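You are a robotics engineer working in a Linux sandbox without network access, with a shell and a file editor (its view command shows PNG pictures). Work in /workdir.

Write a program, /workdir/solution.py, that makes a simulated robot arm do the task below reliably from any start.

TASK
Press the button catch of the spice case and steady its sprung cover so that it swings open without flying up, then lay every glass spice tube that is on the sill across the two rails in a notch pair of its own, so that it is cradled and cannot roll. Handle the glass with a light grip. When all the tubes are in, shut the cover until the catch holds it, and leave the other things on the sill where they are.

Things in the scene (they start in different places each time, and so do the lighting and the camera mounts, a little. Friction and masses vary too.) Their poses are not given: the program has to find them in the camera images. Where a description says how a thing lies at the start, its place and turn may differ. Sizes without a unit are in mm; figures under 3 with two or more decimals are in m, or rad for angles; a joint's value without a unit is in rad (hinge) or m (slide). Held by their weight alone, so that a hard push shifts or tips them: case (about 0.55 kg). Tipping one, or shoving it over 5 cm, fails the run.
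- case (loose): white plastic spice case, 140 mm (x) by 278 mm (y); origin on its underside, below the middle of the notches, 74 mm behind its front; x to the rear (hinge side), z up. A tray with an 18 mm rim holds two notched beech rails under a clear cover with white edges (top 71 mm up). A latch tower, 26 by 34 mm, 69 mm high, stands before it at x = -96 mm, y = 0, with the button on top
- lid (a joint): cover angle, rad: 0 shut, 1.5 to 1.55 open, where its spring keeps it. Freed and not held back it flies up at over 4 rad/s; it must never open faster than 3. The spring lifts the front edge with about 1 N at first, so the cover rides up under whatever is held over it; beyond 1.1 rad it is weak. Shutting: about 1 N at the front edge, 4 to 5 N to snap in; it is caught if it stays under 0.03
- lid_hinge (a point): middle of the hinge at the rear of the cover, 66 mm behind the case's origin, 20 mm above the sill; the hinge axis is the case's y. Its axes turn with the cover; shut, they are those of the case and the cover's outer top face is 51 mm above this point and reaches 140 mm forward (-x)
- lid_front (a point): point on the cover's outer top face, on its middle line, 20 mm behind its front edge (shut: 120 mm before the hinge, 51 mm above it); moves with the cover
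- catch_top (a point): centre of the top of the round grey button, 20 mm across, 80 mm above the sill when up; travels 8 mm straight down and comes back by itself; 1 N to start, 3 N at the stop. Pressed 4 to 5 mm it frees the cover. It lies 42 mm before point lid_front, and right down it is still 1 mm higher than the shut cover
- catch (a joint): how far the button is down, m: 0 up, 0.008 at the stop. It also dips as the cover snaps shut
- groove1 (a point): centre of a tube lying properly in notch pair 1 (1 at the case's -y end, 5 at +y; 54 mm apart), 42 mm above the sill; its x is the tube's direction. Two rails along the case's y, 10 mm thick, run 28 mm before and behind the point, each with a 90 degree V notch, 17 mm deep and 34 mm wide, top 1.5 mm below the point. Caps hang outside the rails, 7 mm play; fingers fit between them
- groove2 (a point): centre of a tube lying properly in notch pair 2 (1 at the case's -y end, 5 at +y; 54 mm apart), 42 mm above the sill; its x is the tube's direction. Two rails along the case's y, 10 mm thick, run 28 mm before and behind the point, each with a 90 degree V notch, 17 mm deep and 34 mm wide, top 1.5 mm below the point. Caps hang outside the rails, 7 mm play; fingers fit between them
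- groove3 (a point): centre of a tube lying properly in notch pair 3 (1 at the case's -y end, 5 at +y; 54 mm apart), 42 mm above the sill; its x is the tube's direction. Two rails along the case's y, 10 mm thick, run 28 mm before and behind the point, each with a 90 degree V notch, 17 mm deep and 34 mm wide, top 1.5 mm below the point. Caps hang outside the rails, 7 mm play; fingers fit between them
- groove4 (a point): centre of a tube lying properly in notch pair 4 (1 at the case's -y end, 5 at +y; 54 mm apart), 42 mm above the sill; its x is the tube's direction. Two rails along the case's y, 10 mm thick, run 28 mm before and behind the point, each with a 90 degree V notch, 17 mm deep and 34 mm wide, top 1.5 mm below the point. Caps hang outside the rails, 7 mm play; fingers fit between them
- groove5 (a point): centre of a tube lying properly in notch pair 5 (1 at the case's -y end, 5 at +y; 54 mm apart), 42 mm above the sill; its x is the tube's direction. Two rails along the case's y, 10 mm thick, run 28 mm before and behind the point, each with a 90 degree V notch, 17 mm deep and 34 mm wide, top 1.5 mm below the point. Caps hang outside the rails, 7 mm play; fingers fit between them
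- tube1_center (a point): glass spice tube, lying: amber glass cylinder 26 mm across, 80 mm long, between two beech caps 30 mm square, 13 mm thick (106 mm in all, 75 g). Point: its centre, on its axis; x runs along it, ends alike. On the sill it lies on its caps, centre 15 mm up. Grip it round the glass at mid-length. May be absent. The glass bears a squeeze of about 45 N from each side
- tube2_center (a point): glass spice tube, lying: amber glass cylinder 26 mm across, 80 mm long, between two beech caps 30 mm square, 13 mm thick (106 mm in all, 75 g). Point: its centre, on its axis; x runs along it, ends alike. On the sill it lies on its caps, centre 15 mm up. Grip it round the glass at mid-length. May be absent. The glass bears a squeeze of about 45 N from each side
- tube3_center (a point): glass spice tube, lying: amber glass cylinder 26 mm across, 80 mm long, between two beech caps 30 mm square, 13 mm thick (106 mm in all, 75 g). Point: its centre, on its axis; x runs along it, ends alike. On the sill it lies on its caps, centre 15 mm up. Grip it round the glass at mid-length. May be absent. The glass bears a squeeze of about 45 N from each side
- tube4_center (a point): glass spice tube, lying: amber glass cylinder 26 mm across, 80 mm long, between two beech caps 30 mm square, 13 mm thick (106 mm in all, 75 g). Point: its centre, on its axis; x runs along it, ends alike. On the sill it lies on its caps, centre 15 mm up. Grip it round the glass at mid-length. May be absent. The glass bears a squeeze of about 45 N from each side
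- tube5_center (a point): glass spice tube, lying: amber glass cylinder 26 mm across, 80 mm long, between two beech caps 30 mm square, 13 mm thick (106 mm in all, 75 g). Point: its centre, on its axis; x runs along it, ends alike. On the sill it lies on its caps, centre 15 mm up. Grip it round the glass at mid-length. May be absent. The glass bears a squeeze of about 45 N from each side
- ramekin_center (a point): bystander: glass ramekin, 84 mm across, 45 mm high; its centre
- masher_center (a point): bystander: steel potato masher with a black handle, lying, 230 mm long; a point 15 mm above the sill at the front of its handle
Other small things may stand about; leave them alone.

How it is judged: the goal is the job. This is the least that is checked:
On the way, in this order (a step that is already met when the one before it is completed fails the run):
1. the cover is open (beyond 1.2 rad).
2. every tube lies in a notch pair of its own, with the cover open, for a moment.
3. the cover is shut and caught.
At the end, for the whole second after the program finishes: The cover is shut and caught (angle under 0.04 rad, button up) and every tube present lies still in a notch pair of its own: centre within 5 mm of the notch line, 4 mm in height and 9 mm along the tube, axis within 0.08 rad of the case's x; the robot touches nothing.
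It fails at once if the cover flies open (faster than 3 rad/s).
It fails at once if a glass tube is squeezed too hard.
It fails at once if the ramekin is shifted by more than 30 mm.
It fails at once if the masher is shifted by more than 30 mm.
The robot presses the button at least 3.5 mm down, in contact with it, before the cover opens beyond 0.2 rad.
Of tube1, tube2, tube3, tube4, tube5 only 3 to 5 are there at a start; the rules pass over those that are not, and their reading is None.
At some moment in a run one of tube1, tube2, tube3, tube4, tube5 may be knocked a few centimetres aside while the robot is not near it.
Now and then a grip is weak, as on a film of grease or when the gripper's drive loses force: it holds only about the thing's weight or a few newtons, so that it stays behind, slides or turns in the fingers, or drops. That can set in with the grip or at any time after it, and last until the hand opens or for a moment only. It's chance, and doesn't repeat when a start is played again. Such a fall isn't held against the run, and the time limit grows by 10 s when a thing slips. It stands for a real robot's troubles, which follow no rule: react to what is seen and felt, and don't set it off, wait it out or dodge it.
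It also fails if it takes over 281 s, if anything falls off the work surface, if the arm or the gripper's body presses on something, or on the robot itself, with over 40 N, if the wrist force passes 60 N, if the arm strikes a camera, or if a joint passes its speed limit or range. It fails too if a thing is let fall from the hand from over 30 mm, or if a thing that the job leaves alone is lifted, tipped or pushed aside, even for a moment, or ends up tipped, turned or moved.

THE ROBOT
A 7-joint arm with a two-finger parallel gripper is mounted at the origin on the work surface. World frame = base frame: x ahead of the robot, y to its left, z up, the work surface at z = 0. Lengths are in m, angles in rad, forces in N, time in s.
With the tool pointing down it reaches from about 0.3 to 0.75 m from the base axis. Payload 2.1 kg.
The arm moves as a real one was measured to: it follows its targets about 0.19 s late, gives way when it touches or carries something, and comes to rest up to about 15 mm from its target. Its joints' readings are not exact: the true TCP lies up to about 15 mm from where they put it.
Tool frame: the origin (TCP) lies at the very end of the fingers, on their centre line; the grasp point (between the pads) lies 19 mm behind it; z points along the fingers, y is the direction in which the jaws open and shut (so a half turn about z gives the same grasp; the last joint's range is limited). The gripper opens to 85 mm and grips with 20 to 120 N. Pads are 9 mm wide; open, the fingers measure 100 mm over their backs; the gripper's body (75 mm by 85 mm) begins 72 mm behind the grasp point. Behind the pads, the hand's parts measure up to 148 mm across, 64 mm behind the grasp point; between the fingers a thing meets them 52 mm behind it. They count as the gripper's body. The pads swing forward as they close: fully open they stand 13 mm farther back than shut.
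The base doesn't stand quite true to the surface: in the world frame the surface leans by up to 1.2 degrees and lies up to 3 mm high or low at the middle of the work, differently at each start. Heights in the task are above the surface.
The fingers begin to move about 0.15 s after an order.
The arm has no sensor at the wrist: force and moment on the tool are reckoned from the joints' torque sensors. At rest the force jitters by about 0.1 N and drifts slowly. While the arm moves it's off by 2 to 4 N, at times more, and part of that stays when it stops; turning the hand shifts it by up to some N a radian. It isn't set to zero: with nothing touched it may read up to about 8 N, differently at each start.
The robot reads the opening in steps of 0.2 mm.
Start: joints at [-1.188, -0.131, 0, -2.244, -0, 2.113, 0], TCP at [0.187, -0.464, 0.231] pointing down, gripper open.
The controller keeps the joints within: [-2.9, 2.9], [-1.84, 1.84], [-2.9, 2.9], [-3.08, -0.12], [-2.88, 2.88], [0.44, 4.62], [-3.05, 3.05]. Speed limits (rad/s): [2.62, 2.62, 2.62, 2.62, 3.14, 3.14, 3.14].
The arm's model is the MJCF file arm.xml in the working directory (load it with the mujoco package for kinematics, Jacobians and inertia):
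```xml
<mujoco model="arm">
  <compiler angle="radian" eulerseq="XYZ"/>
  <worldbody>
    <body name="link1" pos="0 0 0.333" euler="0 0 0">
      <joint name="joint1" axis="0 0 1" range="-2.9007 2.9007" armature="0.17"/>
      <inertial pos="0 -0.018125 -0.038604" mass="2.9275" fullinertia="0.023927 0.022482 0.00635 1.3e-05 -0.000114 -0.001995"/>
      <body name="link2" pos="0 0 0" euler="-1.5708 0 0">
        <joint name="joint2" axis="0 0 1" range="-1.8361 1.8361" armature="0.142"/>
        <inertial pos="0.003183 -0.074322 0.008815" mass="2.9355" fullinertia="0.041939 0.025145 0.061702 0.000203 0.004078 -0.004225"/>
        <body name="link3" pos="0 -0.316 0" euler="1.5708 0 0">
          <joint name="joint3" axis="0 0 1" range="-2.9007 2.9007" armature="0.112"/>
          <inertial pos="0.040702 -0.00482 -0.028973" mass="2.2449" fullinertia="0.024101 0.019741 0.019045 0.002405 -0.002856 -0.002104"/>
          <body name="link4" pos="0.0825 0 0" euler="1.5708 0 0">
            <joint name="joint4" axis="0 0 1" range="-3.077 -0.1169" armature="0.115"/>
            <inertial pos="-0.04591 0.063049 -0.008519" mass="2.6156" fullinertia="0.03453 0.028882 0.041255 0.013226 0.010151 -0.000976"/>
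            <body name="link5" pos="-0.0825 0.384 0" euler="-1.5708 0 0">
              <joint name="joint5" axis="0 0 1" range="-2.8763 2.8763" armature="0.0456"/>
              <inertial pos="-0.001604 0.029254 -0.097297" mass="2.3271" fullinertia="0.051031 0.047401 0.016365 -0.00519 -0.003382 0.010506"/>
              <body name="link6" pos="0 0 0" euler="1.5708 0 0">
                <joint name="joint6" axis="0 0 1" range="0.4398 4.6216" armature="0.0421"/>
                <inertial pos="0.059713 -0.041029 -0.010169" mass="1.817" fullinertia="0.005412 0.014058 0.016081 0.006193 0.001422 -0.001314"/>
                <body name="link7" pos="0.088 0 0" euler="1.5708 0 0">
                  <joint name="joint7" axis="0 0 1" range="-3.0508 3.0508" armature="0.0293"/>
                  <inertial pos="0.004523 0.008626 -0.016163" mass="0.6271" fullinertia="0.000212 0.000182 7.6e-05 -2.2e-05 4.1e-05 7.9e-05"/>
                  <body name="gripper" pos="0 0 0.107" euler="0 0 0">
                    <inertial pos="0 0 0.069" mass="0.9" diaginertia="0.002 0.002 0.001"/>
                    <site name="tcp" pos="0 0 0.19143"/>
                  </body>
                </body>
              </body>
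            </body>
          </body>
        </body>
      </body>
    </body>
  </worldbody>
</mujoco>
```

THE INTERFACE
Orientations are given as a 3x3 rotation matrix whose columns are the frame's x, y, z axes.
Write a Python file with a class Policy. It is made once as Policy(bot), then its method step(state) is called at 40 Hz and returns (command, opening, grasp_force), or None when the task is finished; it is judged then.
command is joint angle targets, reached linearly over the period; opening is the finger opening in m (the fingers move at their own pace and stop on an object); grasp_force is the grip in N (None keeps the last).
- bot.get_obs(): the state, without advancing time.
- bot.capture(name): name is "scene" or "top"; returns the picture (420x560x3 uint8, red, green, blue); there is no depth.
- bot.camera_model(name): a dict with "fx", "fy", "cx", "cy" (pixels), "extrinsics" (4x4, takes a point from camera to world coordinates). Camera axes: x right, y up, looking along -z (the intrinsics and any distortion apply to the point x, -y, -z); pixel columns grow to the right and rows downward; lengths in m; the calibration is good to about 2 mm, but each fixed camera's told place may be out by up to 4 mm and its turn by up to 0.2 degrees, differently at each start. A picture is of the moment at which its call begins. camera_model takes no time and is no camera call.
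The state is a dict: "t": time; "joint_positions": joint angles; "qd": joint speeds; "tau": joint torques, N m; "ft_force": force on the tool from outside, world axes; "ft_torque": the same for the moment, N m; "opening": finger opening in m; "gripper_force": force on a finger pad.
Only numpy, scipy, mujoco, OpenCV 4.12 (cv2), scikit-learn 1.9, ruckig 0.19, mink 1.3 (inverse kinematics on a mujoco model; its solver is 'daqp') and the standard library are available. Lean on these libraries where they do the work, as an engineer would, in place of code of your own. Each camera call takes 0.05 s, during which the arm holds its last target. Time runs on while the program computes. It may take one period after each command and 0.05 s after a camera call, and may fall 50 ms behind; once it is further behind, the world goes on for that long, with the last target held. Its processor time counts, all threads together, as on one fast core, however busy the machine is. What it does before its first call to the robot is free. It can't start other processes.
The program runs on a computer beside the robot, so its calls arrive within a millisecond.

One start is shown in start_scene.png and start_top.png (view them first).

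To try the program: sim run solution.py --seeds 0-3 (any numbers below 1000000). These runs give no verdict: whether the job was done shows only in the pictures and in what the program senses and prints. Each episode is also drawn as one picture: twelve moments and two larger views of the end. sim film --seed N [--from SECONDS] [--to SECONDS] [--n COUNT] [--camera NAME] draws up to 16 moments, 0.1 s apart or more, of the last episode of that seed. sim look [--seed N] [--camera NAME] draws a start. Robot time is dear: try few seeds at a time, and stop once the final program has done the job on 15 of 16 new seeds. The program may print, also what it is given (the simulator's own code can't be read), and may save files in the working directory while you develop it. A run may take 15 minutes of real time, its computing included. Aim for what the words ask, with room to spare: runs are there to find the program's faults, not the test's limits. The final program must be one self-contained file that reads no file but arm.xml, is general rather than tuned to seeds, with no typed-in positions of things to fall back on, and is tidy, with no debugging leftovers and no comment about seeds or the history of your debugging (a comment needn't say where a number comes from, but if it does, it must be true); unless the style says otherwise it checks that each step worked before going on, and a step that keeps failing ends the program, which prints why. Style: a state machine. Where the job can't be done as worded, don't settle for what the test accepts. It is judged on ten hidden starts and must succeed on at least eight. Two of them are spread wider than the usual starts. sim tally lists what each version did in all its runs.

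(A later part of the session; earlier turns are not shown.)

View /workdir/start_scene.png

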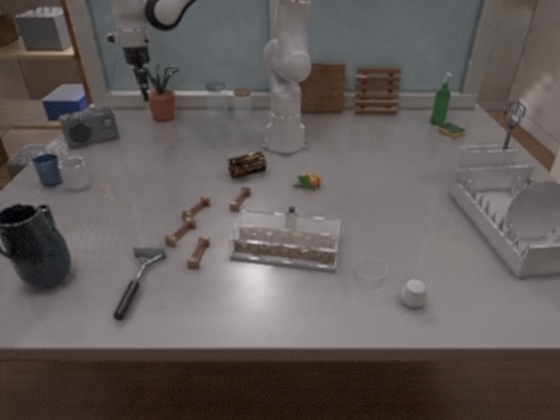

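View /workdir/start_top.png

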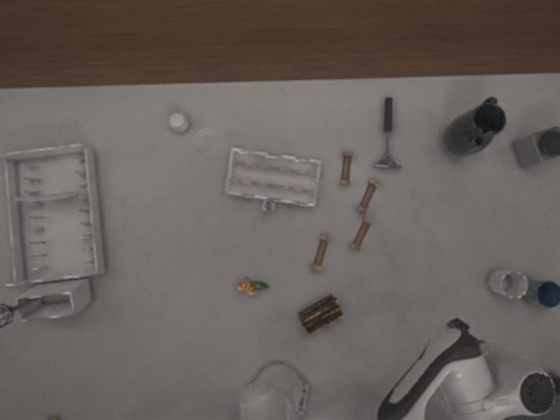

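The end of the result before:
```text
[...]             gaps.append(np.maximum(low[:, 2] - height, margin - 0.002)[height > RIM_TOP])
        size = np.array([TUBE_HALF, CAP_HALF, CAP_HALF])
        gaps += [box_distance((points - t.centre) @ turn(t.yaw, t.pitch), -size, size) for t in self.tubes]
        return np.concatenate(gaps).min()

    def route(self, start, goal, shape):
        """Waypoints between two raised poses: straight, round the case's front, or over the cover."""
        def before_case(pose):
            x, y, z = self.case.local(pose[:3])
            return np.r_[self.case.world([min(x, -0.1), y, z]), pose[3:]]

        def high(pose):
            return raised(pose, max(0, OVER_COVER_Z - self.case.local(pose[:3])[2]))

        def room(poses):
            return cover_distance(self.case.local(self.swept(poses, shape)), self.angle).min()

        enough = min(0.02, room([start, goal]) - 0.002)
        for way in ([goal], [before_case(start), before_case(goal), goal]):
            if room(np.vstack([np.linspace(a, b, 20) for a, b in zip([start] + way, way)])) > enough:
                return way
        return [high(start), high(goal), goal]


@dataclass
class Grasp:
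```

```bash
cd /workdir && sed -n 700,1030p solution.py
```

```bash
cd /workdir && sed -n 1030,1360p solution.py
```

View /workdir/pics/film_62_2000.png

```text
class Grasp:
    tube: Tube
    pose: np.ndarray
    opening: float
    clearance: float
    cost: float


# Ways to take a tube as (drawback, opening, shift along it, roll, twist, depth), best first.
GRASP_STYLES = sorted(
    (0.1 * (0.042 - opening) + 25 * shift ** 2 + 0.025 * (abs(roll) + abs(twist)) + 0.5 * (GRIP_DEPTH - depth),
     opening, shift, roll, twist, depth - 0.02 * abs(roll))
    for opening, shift, roll, twist, depth in product(
        (0.042, 0.034), (0.0, -0.007, 0.007, -0.014, 0.014, -0.029, 0.029), (0.0, -0.15, 0.15), (0.0, -0.15, 0.15),
        (GRIP_DEPTH, 0.005)))


def plan_grasp(tube, obstacles, top):
    """The plainest grasp that keeps the hand clear of the obstacles and the fingers off
    whatever else the top view shows beside the tube."""
    case = obstacles.case
    yaw = case.yaw + fold(tube.yaw - case.yaw)
    along, across = turn(yaw)[:2, :2].T
    level = -tube.pitch * np.sign(np.cos(yaw - tube.yaw))
    enough = 0.006
    best = None
    for drawback, opening, shift, roll, twist, depth in GRASP_STYLES:
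        if best is not None and drawback >= best.cost:
            break
        pose = np.r_[tube.world([shift, 0, 0]), roll * along + level * across, yaw + twist]
        pose[:3] += tool_axes(pose)[:, 2] * (depth + tip_setback(2 * GLASS_RADIUS))
        room = obstacles.clearance([raised(pose, h) for h in np.arange(0, 0.13, 0.02)], gripping_points(opening))
        sides = np.linspace(0.021, opening / 2 + PAD_THICK + 0.004, 5)
        pads = [box(shift + np.linspace(-0.008, 0.008, 5), side * sides, (0,)) for side in (-1, 1)]
        crowded = top.camera.sample(top.clutter, tube.world(pads)).mean(axis=1).sum()
        cost = drawback + 2 * max(enough - room, 0) + 0.01 * (room < 0) + 0.012 * crowded
        if best is None or cost < best.cost:
            best = Grasp(tube, pose, opening, room, cost)
    return best


def plan_nudge(tube, obstacles, top):
    """First and last pose of a push with shut fingers on one end of a tube, which slides it
    lengthwise over bare sill to where it can be gripped; or None."""
    case = obstacles.case
    yaw = case.yaw + fold(tube.yaw + np.pi / 2 - case.yaw)
    pushes = []
    for sign in (-1, 1):
        ahead, aside = sign * case.sill.frame(tube.yaw)[:, :2].T
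        for distance in np.arange(0.04, 0.2, 0.015):
            moved = Tube(tube.centre + distance * ahead, tube.yaw)
            grip = tip_pose(moved.centre - GRIP_DEPTH * UP, tube.yaw, 0.042)
            if obstacles.clearance([grip], gripping_points(0.042)) > 0.008:
                break
        else:
            continue
        lane = np.arange(TUBE_HALF + 0.008, TUBE_HALF + distance + 0.02, 0.005)
        if obstacles.clearance([np.r_[tube.centre, 0, 0, 0]], np.outer(lane, ahead)) < 0.002:
            continue
        landing = -TUBE_HALF - np.array([0.01, 0.016, 0.022])
        ground = tube.centre + np.r_[landing, lane][:, None, None] * ahead + np.outer((-0.01, 0, 0.01), aside)
        crowded = top.camera.sample(top.clutter, ground).mean(axis=1).max()
        rearward = max(case.local(moved.centre)[0], 0)
        for lean, offset in product((0.0, -0.25, 0.25), (0.0, -0.005, 0.005)):
            tips = tube.centre - (TUBE_HALF + PAD_THICK + 0.009) * ahead + offset * aside - 0.004 * UP
            first = tip_pose(tips, yaw, 0.0, lean * ahead[:2])
            last = first + np.r_[(distance + 0.009) * ahead, 0, 0, 0]
            way = [raised(pose, h) for pose in (first, last) for h in np.arange(0, 0.1, 0.02)]
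            room = obstacles.clearance([*way, *np.linspace(first, last, 10)], hand_points(0.0))
            if room > 0:
                cost = distance + 0.3 * crowded + 2 * rearward + 0.05 * abs(lean) + abs(offset) - 8 * min(room, 0.01)
                pushes.append((cost, first, last))
    return min(pushes, key=lambda push: push[0])[1:] if pushes else None


def hinders_cover(tube, case, top):
    """Whether the open cover would come near the tube or bar the hand from it."""
    local = case.local(np.vstack(tube.solids()))
    if cover_distance(local, COVER_OPEN).min() < 0.015:
        return True
    grasp = plan_grasp(tube, Obstacles(case, False), top)
    way = [raised(grasp.pose, h) for h in np.arange(0, 0.13, 0.02)]
    return cover_distance(case.local(Obstacles.swept(way, hand_points(grasp.opening))), COVER_OPEN).min() < 0.008


# ------------------------------------------------------------------------------ the arm

class Failure(Exception):
    """The job cannot be finished; the message says why."""


class Arm:
    """Kinematics and path tracking. Joint angles in here are true ones: reading plus offset."""
    # Stiffness and dry friction of the arm's own controller, fitted to its motion.
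    JOINT_STIFFNESS = np.array([93, 47, 132, 48, 13, 23.5, 2.7])
    TOOL_STIFFNESS = np.repeat([235, 3.5], 3)
    FRICTION = np.array([1.25, 1.4, 1.5, 1.4, 0.9, 0.7, 0.125])
    LAG, PREVIEW = 0.205, 4
    LIMITS = np.array([(-2.9, -1.84, -2.9, -3.08, -2.88, 0.44, -3.05), (2.9, 1.84, 2.9, -0.12, 2.88, 4.62, 3.05)])
    TURN_RATE = 0.9

    def __init__(self):
        self.model = mujoco.MjModel.from_xml_path("arm.xml")
        self.data = mujoco.MjData(self.model)
        self.solver = mink.Configuration(self.model)
        self.tool_task = mink.FrameTask("tcp", "site", position_cost=1.0, orientation_cost=0.3)
        self.upright_task = mink.PostureTask(self.model, cost=[0, 0, 0.02, 0, 0.01, 0, 0])
        self.upright_task.set_target(np.zeros(7))
        self.joint_limits = [mink.ConfigurationLimit(self.model, min_distance_from_limits=0.04)]
        self.offsets = np.zeros(7)
        self.integral = np.zeros(7)
        self.opening = FULL_OPEN
        self.state = self.pose = self.reference = None

    def forward(self, q):
        self.data.qpos[:] = q
        mujoco.mj_kinematics(self.model, self.data)
        return self.data.site_xpos[0].copy(), self.data.site_xmat[0].reshape(3, 3).copy()

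    def jacobian(self, q):
        self.data.qpos[:] = q
        mujoco.mj_fwdPosition(self.model, self.data)
        jacobian = np.zeros((6, 7))
        mujoco.mj_jacSite(self.model, self.data, jacobian[:3], jacobian[3:], 0)
        return jacobian

    def joints(self):
        return self.state["joint_positions"] + self.offsets

    def tool(self):
        return self.forward(self.joints())

    def force(self):
        return np.array(self.state["ft_force"])

    def restart(self):
        """Take the arm's present place as its reference."""
        self.reference = self.joints()
        position, axes = self.tool()
        lean = Rotation.align_vectors([axes[:, 2]], [-UP])[0]
        heading = lean.inv().apply(axes[:, 0])
        self.pose = np.r_[position, lean.as_rotvec()[:2], np.arctan2(heading[1], heading[0])]

    def solve(self, poses):
        self.solver.update(self.reference)
        path = []
        for pose in poses:
            self.tool_task.set_target(mink.SE3.from_rotation_and_translation(
                mink.SO3.from_matrix(tool_axes(pose)), pose[:3]))
            rate = mink.solve_ik(self.solver, [self.tool_task, self.upright_task], DT, "daqp",
                                 damping=1e-4, limits=self.joint_limits)
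            self.solver.integrate_inplace(np.clip(rate, -1.8, 1.8), DT)
            path.append(self.solver.q)
        if np.linalg.norm(self.forward(path[-1])[0] - poses[-1][:3]) > 0.005:
            raise Failure(f"the point {poses[-1][:3].round(3)} is out of the arm's reach")
        return np.array(path)

    def command(self, now, ahead, rate, acceleration):
        """Joint targets that make up for the arm's lag, inertia and friction and for what error is left."""
        q = self.joints()
        error = now - q
        self.integral = np.clip(self.integral + 3 * DT * np.clip(error, -0.005, 0.005), -0.03, 0.03)
        jacobian = self.jacobian(q)
        torque = np.zeros(7)
        mujoco.mj_mulM(self.model, self.data, torque, acceleration)
        torque += self.FRICTION * np.tanh((rate + 3 * error) / 0.01)
        stiffness = jacobian.T * self.TOOL_STIFFNESS @ jacobian + np.diag(self.JOINT_STIFFNESS)
        target = (ahead + (self.LAG - self.PREVIEW * DT) * rate + 0.6 * np.linalg.solve(stiffness, torque)
                  + 0.55 * error + self.integral)
        return np.clip(target - self.offsets, *self.LIMITS)

    def move(self, waypoints, speed, stop, openings=None, blend=0.8):
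        """Follow waypoints with rounded corners. Returns False if stop(change of force) cut
        the move short. openings, one for each waypoint, are followed on the way."""
        points = np.column_stack([[self.pose, *waypoints],
                                  [self.opening, *(openings or [self.opening] * len(waypoints))]])
        steps = np.diff(points, axis=0)
        durations = np.maximum(np.linalg.norm(steps[:, :3], axis=1) / speed,
                               np.linalg.norm(steps[:, 3:6], axis=1) / self.TURN_RATE)
        knots = np.r_[0, np.cumsum(durations + 1e-6)]
        times = np.arange(-blend / 2 - self.PREVIEW * DT, knots[-1] + blend / 2 + DT, DT)
        window = np.hanning(2 * round(blend / DT / 2) + 1)
        samples = np.column_stack([np.interp(times, knots, column) for column in points.T])
        samples = ndimage.convolve1d(samples, window / window.sum(), axis=0, mode="nearest")
        path = self.solve(samples[:, :6])
        rates = np.gradient(path, DT, axis=0)
        accelerations = np.gradient(rates, DT, axis=0)
        resting = self.force()
        for i, now in enumerate(path):
            if stop(self.force() - resting):
                self.restart()
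                self.integral[:] = 0
                return False
            ahead = min(i + self.PREVIEW, len(path) - 1)
            if openings:
                self.opening = samples[min(i + 6, len(path) - 1), 6]
            yield self.command(now, path[ahead], rates[ahead], accelerations[ahead])
        self.pose, self.reference = points[-1, :6], path[-1]
        return True

    def hold(self, seconds):
        for _ in range(round(seconds / DT)):
            yield self.command(self.reference, self.reference, np.zeros(7), np.zeros(7))

    def settle(self, tolerance=0.001, seconds=1.2):
        """Hold until the tool is still and at its reference, or the time is up."""
        for _ in range(round(seconds / DT)):
            yield from self.hold(DT)
            speed = np.linalg.norm(self.jacobian(self.joints())[:3] @ self.state["qd"])
            if speed < 0.005 and np.linalg.norm(self.tool()[0] - self.pose[:3]) < tolerance:
                return

    def set_opening(self, opening):
        """Move the fingers and wait until they stand."""
        self.opening = opening
        yield from self.hold(0.25)
        for _ in range(12):
            before = self.state["opening"]
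            yield from self.hold(0.1)
            if abs(self.state["opening"] - before) < 0.0005:
                return


def fit_hand_eye(arm, models, sightings):
    """Joint offsets and camera corrections that explain where the hand was seen, and the
    errors left, in pixels."""
    spread = np.r_[np.full(7, 0.012), np.tile(np.repeat([0.003, 0.0025], 3), 2)]

    def cameras(x):
        return {name: Camera(models[name], part) for name, part in zip(CAMERAS, x[7:].reshape(2, 6))}

    def errors(x):
        corrected, result = cameras(x), []
        for name, readings, pixel in sightings:
            position, axes = arm.forward(readings + x[:7])
            result.append(corrected[name].project(position + axes @ HAND_MARK) - pixel)
        return np.array(result)

    x = robust_fit(lambda x: np.r_[errors(x).ravel() / 0.3, x / spread / 2], spread)
    return x[:7], cameras(x), np.linalg.norm(errors(x), axis=1)


# --------------------------------------------------------------------- the state machine

class Policy:
    """Each state is a generator: it yields joint targets and returns the next state.

    calibrate -> measure -> survey, which looks at the scene, so checking the step before it,
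    and chooses among:
        pick -> set_down    (a tube that is in the cover's way)
        open_cover
        pick -> lay         (or set_down, if the tube has shifted in the fingers)
        nudge               (a tube with no room for the fingers)
        shut_cover
        the end
    """
    TRIES = {"calibrate": 2, "open the cover": 3, "shut the cover": 3,
             "find every tube": 4, "move a tube into place": 7, "keep clear of obstacles": 3}
    # Where the hand shows itself to the cameras: x, y and outward lean.
    SHOW = ((0.50, -0.30, 0.0), (0.56, -0.28, 0.9), (0.68, 0.0, 0.9), (0.56, 0.28, 0.9),
            (0.50, 0.26, 0.0), (0.62, 0.02, 0.0))
    SHOW_Z = 0.16
    # Where the hand waits while the cameras look; it changes over when a tube is not in sight.
    PARKS = np.array([(0.27, 0.0, 0.25, 0.0, 0.0, 0.0), (0.2, -0.42, 0.25, 0.0, 0.0, -0.8)])
    # Cover angles that the rear finger follows.
    ARC = np.linspace(0.13, 1.61, 38)
    FAST, SLOW, CREEP = 0.28, 0.07, 0.015

    def __init__(self, bot):
        self.arm = Arm()
        self.bot = bot
        self.models = {name: bot.camera_model(name) for name in CAMERAS}
        self.cameras = {name: Camera(model) for name, model in self.models.items()}
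        self.tries = Counter()
        self.views = self.sill = self.case = self.samples = None
        self.grasp = self.push = self.goal = self.held = self.turned = None
        self.tubes, self.counts = [], []
        self.tube_count = self.most_laid = self.misses = 0
        self.cover_open = self.loaded = self.looked_twice = self.regrasped = False
        self.machine = self.run()

    def step(self, state):
        self.arm.state = state
        command = next(self.machine, None)
        return None if command is None else (command, self.arm.opening, GRIP_FORCE)

    def run(self):
        self.arm.restart()
        state = self.calibrate
        try:
            while state:
                state = yield from state()
            print(f"Done: {self.tube_count} tubes lie in their notches and the cover is shut.")
        except Failure as failure:
            print(f"Stopped in state {state.__name__}: {failure}.")

    # ---- helpers

    def report(self, trouble):
        print(f"At {self.arm.state['t']:.0f} s {trouble}.")

    def attempt(self, what):
        self.tries[what] += 1
        if self.tries[what] > self.TRIES[what]:
            raise Failure(f"could not {what} in {self.TRIES[what]} tries")

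    def look(self, name, frames=2):
        return View(self.cameras[name], [self.bot.capture(name) for _ in range(frames)])

    def dropped(self):
        return self.arm.opening == 0 and self.arm.state["opening"] < 0.018

    def move(self, waypoints, speed, limit=20.0, **options):
        """A move that stops when the hand is pushed back or loses its tube."""
        return self.arm.move(waypoints, speed, lambda force: np.linalg.norm(force) > limit or self.dropped(),
                             **options)

    def travel(self, goal):
        """Go to a pose above the things on the sill, without meeting the cover."""
        holding = self.arm.opening == 0
        shape = hand_points(2 * GLASS_RADIUS if holding else self.arm.opening, holding)
        way = Obstacles(self.case, self.cover_open).route(self.arm.pose, goal, shape)
        arrived = yield from self.move(way, self.FAST)
        if not arrived and not self.dropped():
            self.attempt("keep clear of obstacles")
        return arrived

    def aloft(self, pose):
        return raised(pose, max(0.0, CARRY_Z - self.case.local(pose[:3])[2]))

    def rise(self, speed):
```

```text
    def rise(self, speed):
        """Go straight up to carrying height."""
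        goal = self.aloft(self.arm.pose)
        return goal[2] < self.arm.pose[2] + 0.002 or (yield from self.move([goal], speed, blend=0.6))

    def reach_down(self, pose, tight):
        """Lower the fingers to a pose, the last part slowly. Returns whether they got there, or nearly."""
        if not tight and not (yield from self.move([raised(pose, 0.04)], 2 * self.SLOW, limit=10, blend=0.6)):
            return False
        yield from self.arm.settle(0.0012)
        yield from self.move([pose], 0.6 * self.SLOW, limit=6, blend=0.5)
        return self.arm.pose[2] < pose[2] + 0.005

    def on_cover(self, angle, opening, rock=0.0):
        """Jaws along the case's x, with the rear fingertip on the cover at this angle.
        rock turns the hand about that fingertip so as to lift the front one. For a far case
        the hand leans the other way as the cover rises, which brings the wrist nearer."""
        far = np.interp(np.linalg.norm(self.case.origin), (0.6, 0.7), (0, 1))
        rock -= far * np.interp(angle, (0.5, 1.3), (0, 0.2))
        reach = HINGE[0] - (BUTTON[0] + PAD_THICK / 2 + PRESS_OPENING)
        tips = cover_point(reach, angle) + (-opening / 2, 0, rock * (opening + PAD_THICK) / 2)
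        lean = self.sill.lean + rock * self.case.axes[:2, 1]
        return tip_pose(self.case.world(tips), self.case.yaw - np.pi / 2, opening, lean)

    def free_notch(self, tube):
        """The nearest notch pair that no other tube lies on, or None."""
        lines = [self.case.local(other.axis()) for other in self.tubes if other is not tube]
        free = [n for n, y in enumerate(NOTCH_Y)
                if not any(((np.abs(p[:, 0]) < 0.07) & (np.abs(p[:, 1] - y) < 0.042)
                            & (np.abs(p[:, 1]) < CASE_HALF_WIDTH)).any() for p in lines)]
        return min(free, key=lambda n: abs(NOTCH_Y[n] - self.case.local(tube.centre)[1]), default=None)

    def holding(self, centre, yaw, lean=(0.0, 0.0)):
        """The pose that has the held tube's centre at this point."""
        pose = np.r_[centre, lean, yaw]
        pose[:3] -= tool_axes(pose) @ self.held
        return pose

    def around(self, tube):
        return Obstacles(self.case, self.cover_open, [other for other in self.tubes if other is not tube])

    def choose(self, waiting):
        """Plan the grasp of the tube that is best taken next: one astray in the case comes first."""
        self.attempt("move a tube into place")
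        grasps = [plan_grasp(tube, self.around(tube), self.views["top"]) for tube in waiting]

        def order(grasp):
            x, y, _ = np.abs(self.case.local(grasp.tube.centre))
            return grasp.clearance < 0.002, x > 0.1 or y > CASE_HALF_WIDTH, round(grasp.cost / 0.005), y

        self.grasp = min(grasps, key=order)
        tube = self.grasp.tube
        on_sill = self.case.local(tube.centre)[2] < CAP_HALF + 0.002
        if on_sill and (self.grasp.clearance < 0.002 + 0.006 * self.misses or self.misses >= 2):
            self.push = plan_nudge(tube, self.around(tube), self.views["top"])
            if self.push is not None:
                return self.nudge
        if self.grasp.clearance < -0.008:
            raise Failure("a tube lies where the fingers have no room")
        if self.case.local(tube.centre)[2] > CAP_HALF + 0.008:
            # The height of a propped-up tube is only inferred: reach deeper after each miss.
            deeper = 0.004 * min(self.misses, 2)
            self.grasp.pose[2] -= deeper
            tube.centre[2] -= deeper
        self.goal = self.free_notch(tube) if self.cover_open else None
        return self.pick

    def press(self, way, force):
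        """Creep along until the fingertips meet this force, and return whether they did. The pads
        read it, as the mean of the two, without the error that the arm's own estimate has."""
        def pressed(change):
            return 2 * self.arm.state["gripper_force"] > force or change[2] > force + 8

        met_nothing = yield from self.arm.move(way, self.CREEP, pressed, blend=0.3)
        yield from self.arm.hold(0.2)
        return not met_nothing

    def swing(self):
        """Rise along the cover's arc, so that it can open no faster than the hand lets it, and lift
        off. A free cover is felt pushing on the rear pad; the jaws widen to pass its front wall."""
        arm = self.arm
        if not (yield from self.move([self.on_cover(self.ARC[0], arm.opening)], 1.5 * self.CREEP, limit=30, blend=0.4)):
            raise Failure("the hand met something while steadying the cover")
        pushes = []
        for _ in range(8):
            yield from arm.hold(DT)
            pushes.append(arm.state["gripper_force"])
        self.cover_open = np.median(pushes) > 0.12
        openings = list(np.interp(self.ARC, (0.25, 0.8), (arm.opening, FULL_OPEN)))
        arc = [self.on_cover(angle, opening) for angle, opening in zip(self.ARC, openings)]
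        if not (yield from self.move(arc, self.SLOW, openings=openings)):
            raise Failure("the hand met something while steadying the cover")
        yield from self.move([raised(arc[-1], 0.06)], 1.5 * self.SLOW, blend=0.6)

    # ---- states

    def calibrate(self):
        """Show the open hand to both cameras and fit the joints' and the cameras' errors."""
        self.attempt("calibrate")
        if self.views is None:
            self.views = {name: self.look(name) for name in CAMERAS}
        sightings = []
        for x, y, lean in self.SHOW:
            bearing = np.arctan2(y, x)
            pose = np.array([x, y, self.SHOW_Z + 0.03 * (self.tries["calibrate"] - 1),
                             lean * np.sin(bearing), -lean * np.cos(bearing), 0.6 * lean * bearing])
            if not (yield from self.move([pose], self.FAST)):
                raise Failure("the hand met something on its way")
            yield from self.arm.settle(0.01)
            for name in CAMERAS if lean else ("scene",):
                readings = np.array(self.bot.get_obs()["joint_positions"])
                pixel = locate_hand(self.look(name, 1), self.views[name], *self.arm.forward(readings))
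                if pixel is not None:
                    sightings.append((name, readings, pixel))
        if len(sightings) < 7:
            return self.calibrate
        offsets, cameras, errors = fit_hand_eye(self.arm, self.models, sightings)
        agreeing = Counter(name for (name, _, _), error in zip(sightings, errors) if error < 0.6)
        if agreeing["top"] < 2 or agreeing["scene"] < 4:
            return self.calibrate
        self.arm.offsets, self.cameras = offsets, cameras
        self.arm.restart()
        return self.measure

    def measure(self):
        """Find the case, count the tubes and fit the sill's plane to them."""
        at_start = self.views["top"]
        at_start.camera = self.cameras["top"]
        yield from self.move([self.PARKS[0]], self.FAST)
        self.views = {name: self.look(name, 3) for name in CAMERAS}
        top = self.views["top"]
        self.case = find_case(top, Sill(np.zeros(3)))
        if self.case is None:
            raise Failure("the case is not in sight")
        self.tubes = find_tubes(top, self.case)
        self.counts.append(len(self.tubes))
        self.tube_count = max(len(find_tubes(at_start, self.case)), FEWEST_TUBES)
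        self.samples = sill_samples(self.views, self.case, self.tubes)
        self.sill = fit_sill(self.samples)
        self.case = fit_case(top, self.sill, Case(self.sill, self.case.pose), self.tubes, False)
        return self.survey

    def survey(self):
        """Get out of the way, see how things stand and choose what to do next."""
        if self.arm.opening == 0:
            self.report("the tube has slipped out of the fingers")
            yield from self.arm.set_opening(0.036)
        park = self.PARKS[self.tries["find every tube"] % 2]
        if np.abs(self.arm.pose - park).max() > 1e-3:
            yield from self.rise(2 * self.SLOW)
            if not (yield from self.travel(park)):
                return self.survey
        if self.loaded and not self.cover_open:
            return None
        self.views = {name: self.look(name, 3) for name in CAMERAS}
        top = self.views["top"]
        self.tubes = find_tubes(top, self.case)
        self.counts.append(len(self.tubes))
        self.tube_count = max(self.tube_count, sorted(self.counts)[-2])      # as many as were seen twice
        if len(self.tubes) >= self.tube_count:
            self.case = fit_case(top, self.sill, self.case, self.tubes, self.cover_open)
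        laid = {notch_of(tube, self.case) for tube in self.tubes} - {None}
        if len(laid) > self.most_laid:
            self.most_laid, self.tries["move a tube into place"] = len(laid), 0
        if self.cover_open:
            waiting = [tube for tube in self.tubes if notch_of(tube, self.case) is None]
        else:
            waiting = [tube for tube in self.tubes if hinders_cover(tube, self.case, top)]
        if waiting:
            return self.choose(waiting)
        if not self.cover_open:
            return self.open_cover
        if len(laid) < self.tube_count:
            self.attempt("find every tube")
            return self.survey
        return self.shut_cover

    def pick(self):
        """Take the chosen tube, unless it has been knocked aside since it was seen."""
        grasp, arm = self.grasp, self.arm
        arm.opening = grasp.opening
        if not (yield from self.travel(self.aloft(grasp.pose))):
            return self.survey
        self.looked_twice = not self.looked_twice and has_moved(self.views["scene"], self.look("scene"), grasp.tube)
        if self.looked_twice:
            self.report("the tube is no longer where it was seen")
            return self.survey
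        if not (yield from self.reach_down(grasp.pose, tight=grasp.clearance < 0.012)):
            self.report("the fingers met something beside the tube")
            self.misses += 1
            return self.survey
        yield from arm.settle(0.0012, 0.8)
        yield from arm.set_opening(0.0)
        if abs(arm.state["opening"] - HELD_OPENING) > 0.003:
            self.report("the fingers did not close on the glass")
            self.misses += 1
            yield from arm.set_opening(grasp.opening)
            return self.survey
        self.misses = 0
        position, axes = arm.tool()
        self.held, self.turned = (grasp.tube.centre - position) @ axes * (1, 0, 1), 0.0
        if not (yield from self.rise(1.5 * self.SLOW)):
            return self.survey if self.dropped() else self.put_back
        return self.set_down if self.goal is None or abs(self.held[0]) > 0.017 else self.lay

    def nudge(self):
        """Push a tube that lies too close to something to be gripped out into the clear."""
        self.report("a tube has to be pushed into the clear")
        first, last = self.push
        self.arm.opening, self.misses = 0.001, 0
        if (yield from self.travel(self.aloft(first))) and (yield from self.reach_down(first, tight=True)):
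            yield from self.arm.settle(0.002, 0.4)
            yield from self.move([last], 0.6 * self.SLOW, limit=7, blend=0.5)
            back = (first - last) * 0.004 / np.linalg.norm(first - last)
            yield from self.move([self.arm.pose + back], self.SLOW, blend=0.4)
        return self.survey

    def lay(self):
        """Bring the tube in from the front, under the open cover's edge, and lower it into its notches."""
        arm, y = self.arm, NOTCH_Y[self.goal]

        def at(x, z, yaw=0.0):
            return self.holding(self.case.world([x, y, z]), self.case.yaw + yaw, self.sill.lean)

        carry = CARRY_Z + GRIP_DEPTH
        # First show the tube side-on to the scene camera, before the case and not too near the base.
        before = np.clip(0.33 - np.linalg.norm(self.case.origin), -0.15, -0.09)
        aside = 1.1 if arm.pose[5] > self.case.yaw else -1.1
        if not (yield from self.travel(at(before, carry + 0.01, aside))):
            return self.survey if self.dropped() else self.set_down
        yield from arm.settle(0.003, 0.5)
        position, axes = arm.tool()
        slid, _, self.turned = shift_in_hand(
            self.look("scene"), self.views["scene"], Tube(position + axes @ self.held, arm.pose[5]),
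            [position + finger @ axes.T for finger in HOLDING_FINGERS])
        if self.dropped():
            return self.survey
        self.regrasped = not self.regrasped and (abs(slid) > 0.008 or abs(self.turned) > 0.3)
        if self.regrasped:
            self.report("the tube has shifted in the fingers")
            return self.set_down
        if not (yield from self.move([at(-0.09, carry)], self.FAST, blend=0.6)):
            return self.survey if self.dropped() else self.set_down
        way_in = [at(-0.025, carry), at(0, GROOVE_Z + 0.025)]
        if not (yield from self.move(way_in, 1.5 * self.SLOW, limit=10, blend=0.6)):
            return self.survey if self.dropped() else self.set_down
        yield from arm.settle()
        yield from self.move([at(0, GROOVE_Z + 0.001)], 2 * self.CREEP, limit=4.5, blend=0.4)
        yield from arm.settle(0.0015, 0.4)
        yield from arm.set_opening(0.04)
        yield from self.move([at(0, GROOVE_Z + 0.04), at(-0.03, carry + 0.005), at(-0.07, carry + 0.015)],
                             2 * self.SLOW, blend=0.6)
        return self.survey

    def put_back(self):
        """Lower a tube that would not come free to where it lay, and let go."""
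        yield from self.move([self.grasp.pose], self.SLOW / 2, limit=25)
        yield from self.arm.set_opening(self.grasp.opening)
        return self.survey

    def set_down(self):
        """Lay the held tube on a bare patch of the sill, to be picked up afresh."""
        spot = free_spot(self.views["top"], self.case, self.arm.pose)
        if spot is None:
            raise Failure("there is no bare patch of sill for the tube in the hand")
        levelling = np.clip(self.turned, -0.5, 0.5) * turn(self.case.yaw)[:2, 1]
        down = self.holding(spot, self.case.yaw, levelling)
        yield from self.rise(self.SLOW)
        if not (yield from self.travel(self.aloft(down))):
            return self.survey if self.dropped() else self.set_down
        yield from self.arm.settle(0.003)
        yield from self.move([down], 0.6 * self.SLOW, limit=8, blend=0.6)
        yield from self.arm.settle(0.002, 0.5)
        yield from self.arm.set_opening(0.042)
        return self.survey

    def open_cover(self):
        """Put the rear finger on the cover, rock the front one down on the button, so that the
        cover is already held when the catch lets go, and let it ride up under the rear finger."""
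        self.attempt("open the cover")
        arm = self.arm
        arm.opening = PRESS_OPENING
        touching = self.on_cover(0.0, PRESS_OPENING, rock=0.11)
        if not (yield from self.travel(raised(touching, 0.05))):
            return self.survey
        if not (yield from self.move([raised(touching, 0.016)], self.SLOW, limit=8, blend=0.6)):
            return self.survey
        yield from arm.settle()
        if not (yield from self.press([raised(touching, -0.014)], 6.0)):
            return self.survey
        higher = arm.tool()[0][2] - touching[2]
        yield from self.move([raised(self.on_cover(0.0, PRESS_OPENING), higher + 0.0005)], self.CREEP, blend=1.6)
        yield from arm.hold(0.2)
        yield from self.swing()
        if self.cover_open:
            # The touch tells the case's height better than the pictures of its rails did.
            touched = self.case.world(cover_point(COVER_REACH, 0.0) * (1, 1, 0)) + higher * UP
            self.sill = fit_sill(np.vstack([self.samples[:-1], touched, touched]))
            self.case = Case(self.sill, self.case.pose)
        return self.survey

    def shut_cover(self):
        """Straddle the open cover, draw it down with the rear finger and press it into the catch.
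        The hand leaves along the same arc, so a cover that was not caught opens gently again."""
        self.attempt("shut the cover")
        arm = self.arm
        arm.opening = FULL_OPEN
        behind = self.on_cover(COVER_OPEN + 0.11, FULL_OPEN)
        if not (yield from self.travel(raised(behind, 0.07))):
            return self.survey
        yield from arm.settle(0.002, 0.6)
        if not (yield from self.move([behind], self.SLOW, limit=6, blend=0.6)):
            yield from self.move([raised(behind, 0.07)], self.SLOW)
            return self.survey
        arc = [self.on_cover(angle, FULL_OPEN) for angle in self.ARC[::-1]]
        if not (yield from self.move(arc, self.SLOW, limit=10)):
            reached = np.argmin([np.linalg.norm(pose[:3] - arm.pose[:3]) for pose in arc])
            yield from self.move(arc[reached::-1] + [raised(behind, 0.07)], self.SLOW)
            return self.survey
        yield from arm.settle(0.002, 0.5)
        shut = self.on_cover(0.0, FULL_OPEN)
        if not (yield from self.press([shut, raised(shut, -0.018)], 11.0 + 2 * self.tries["shut the cover"])):
            raise Failure("the finger did not meet the cover")
        yield from self.swing()
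        self.loaded = not self.cover_open
        return self.survey
```

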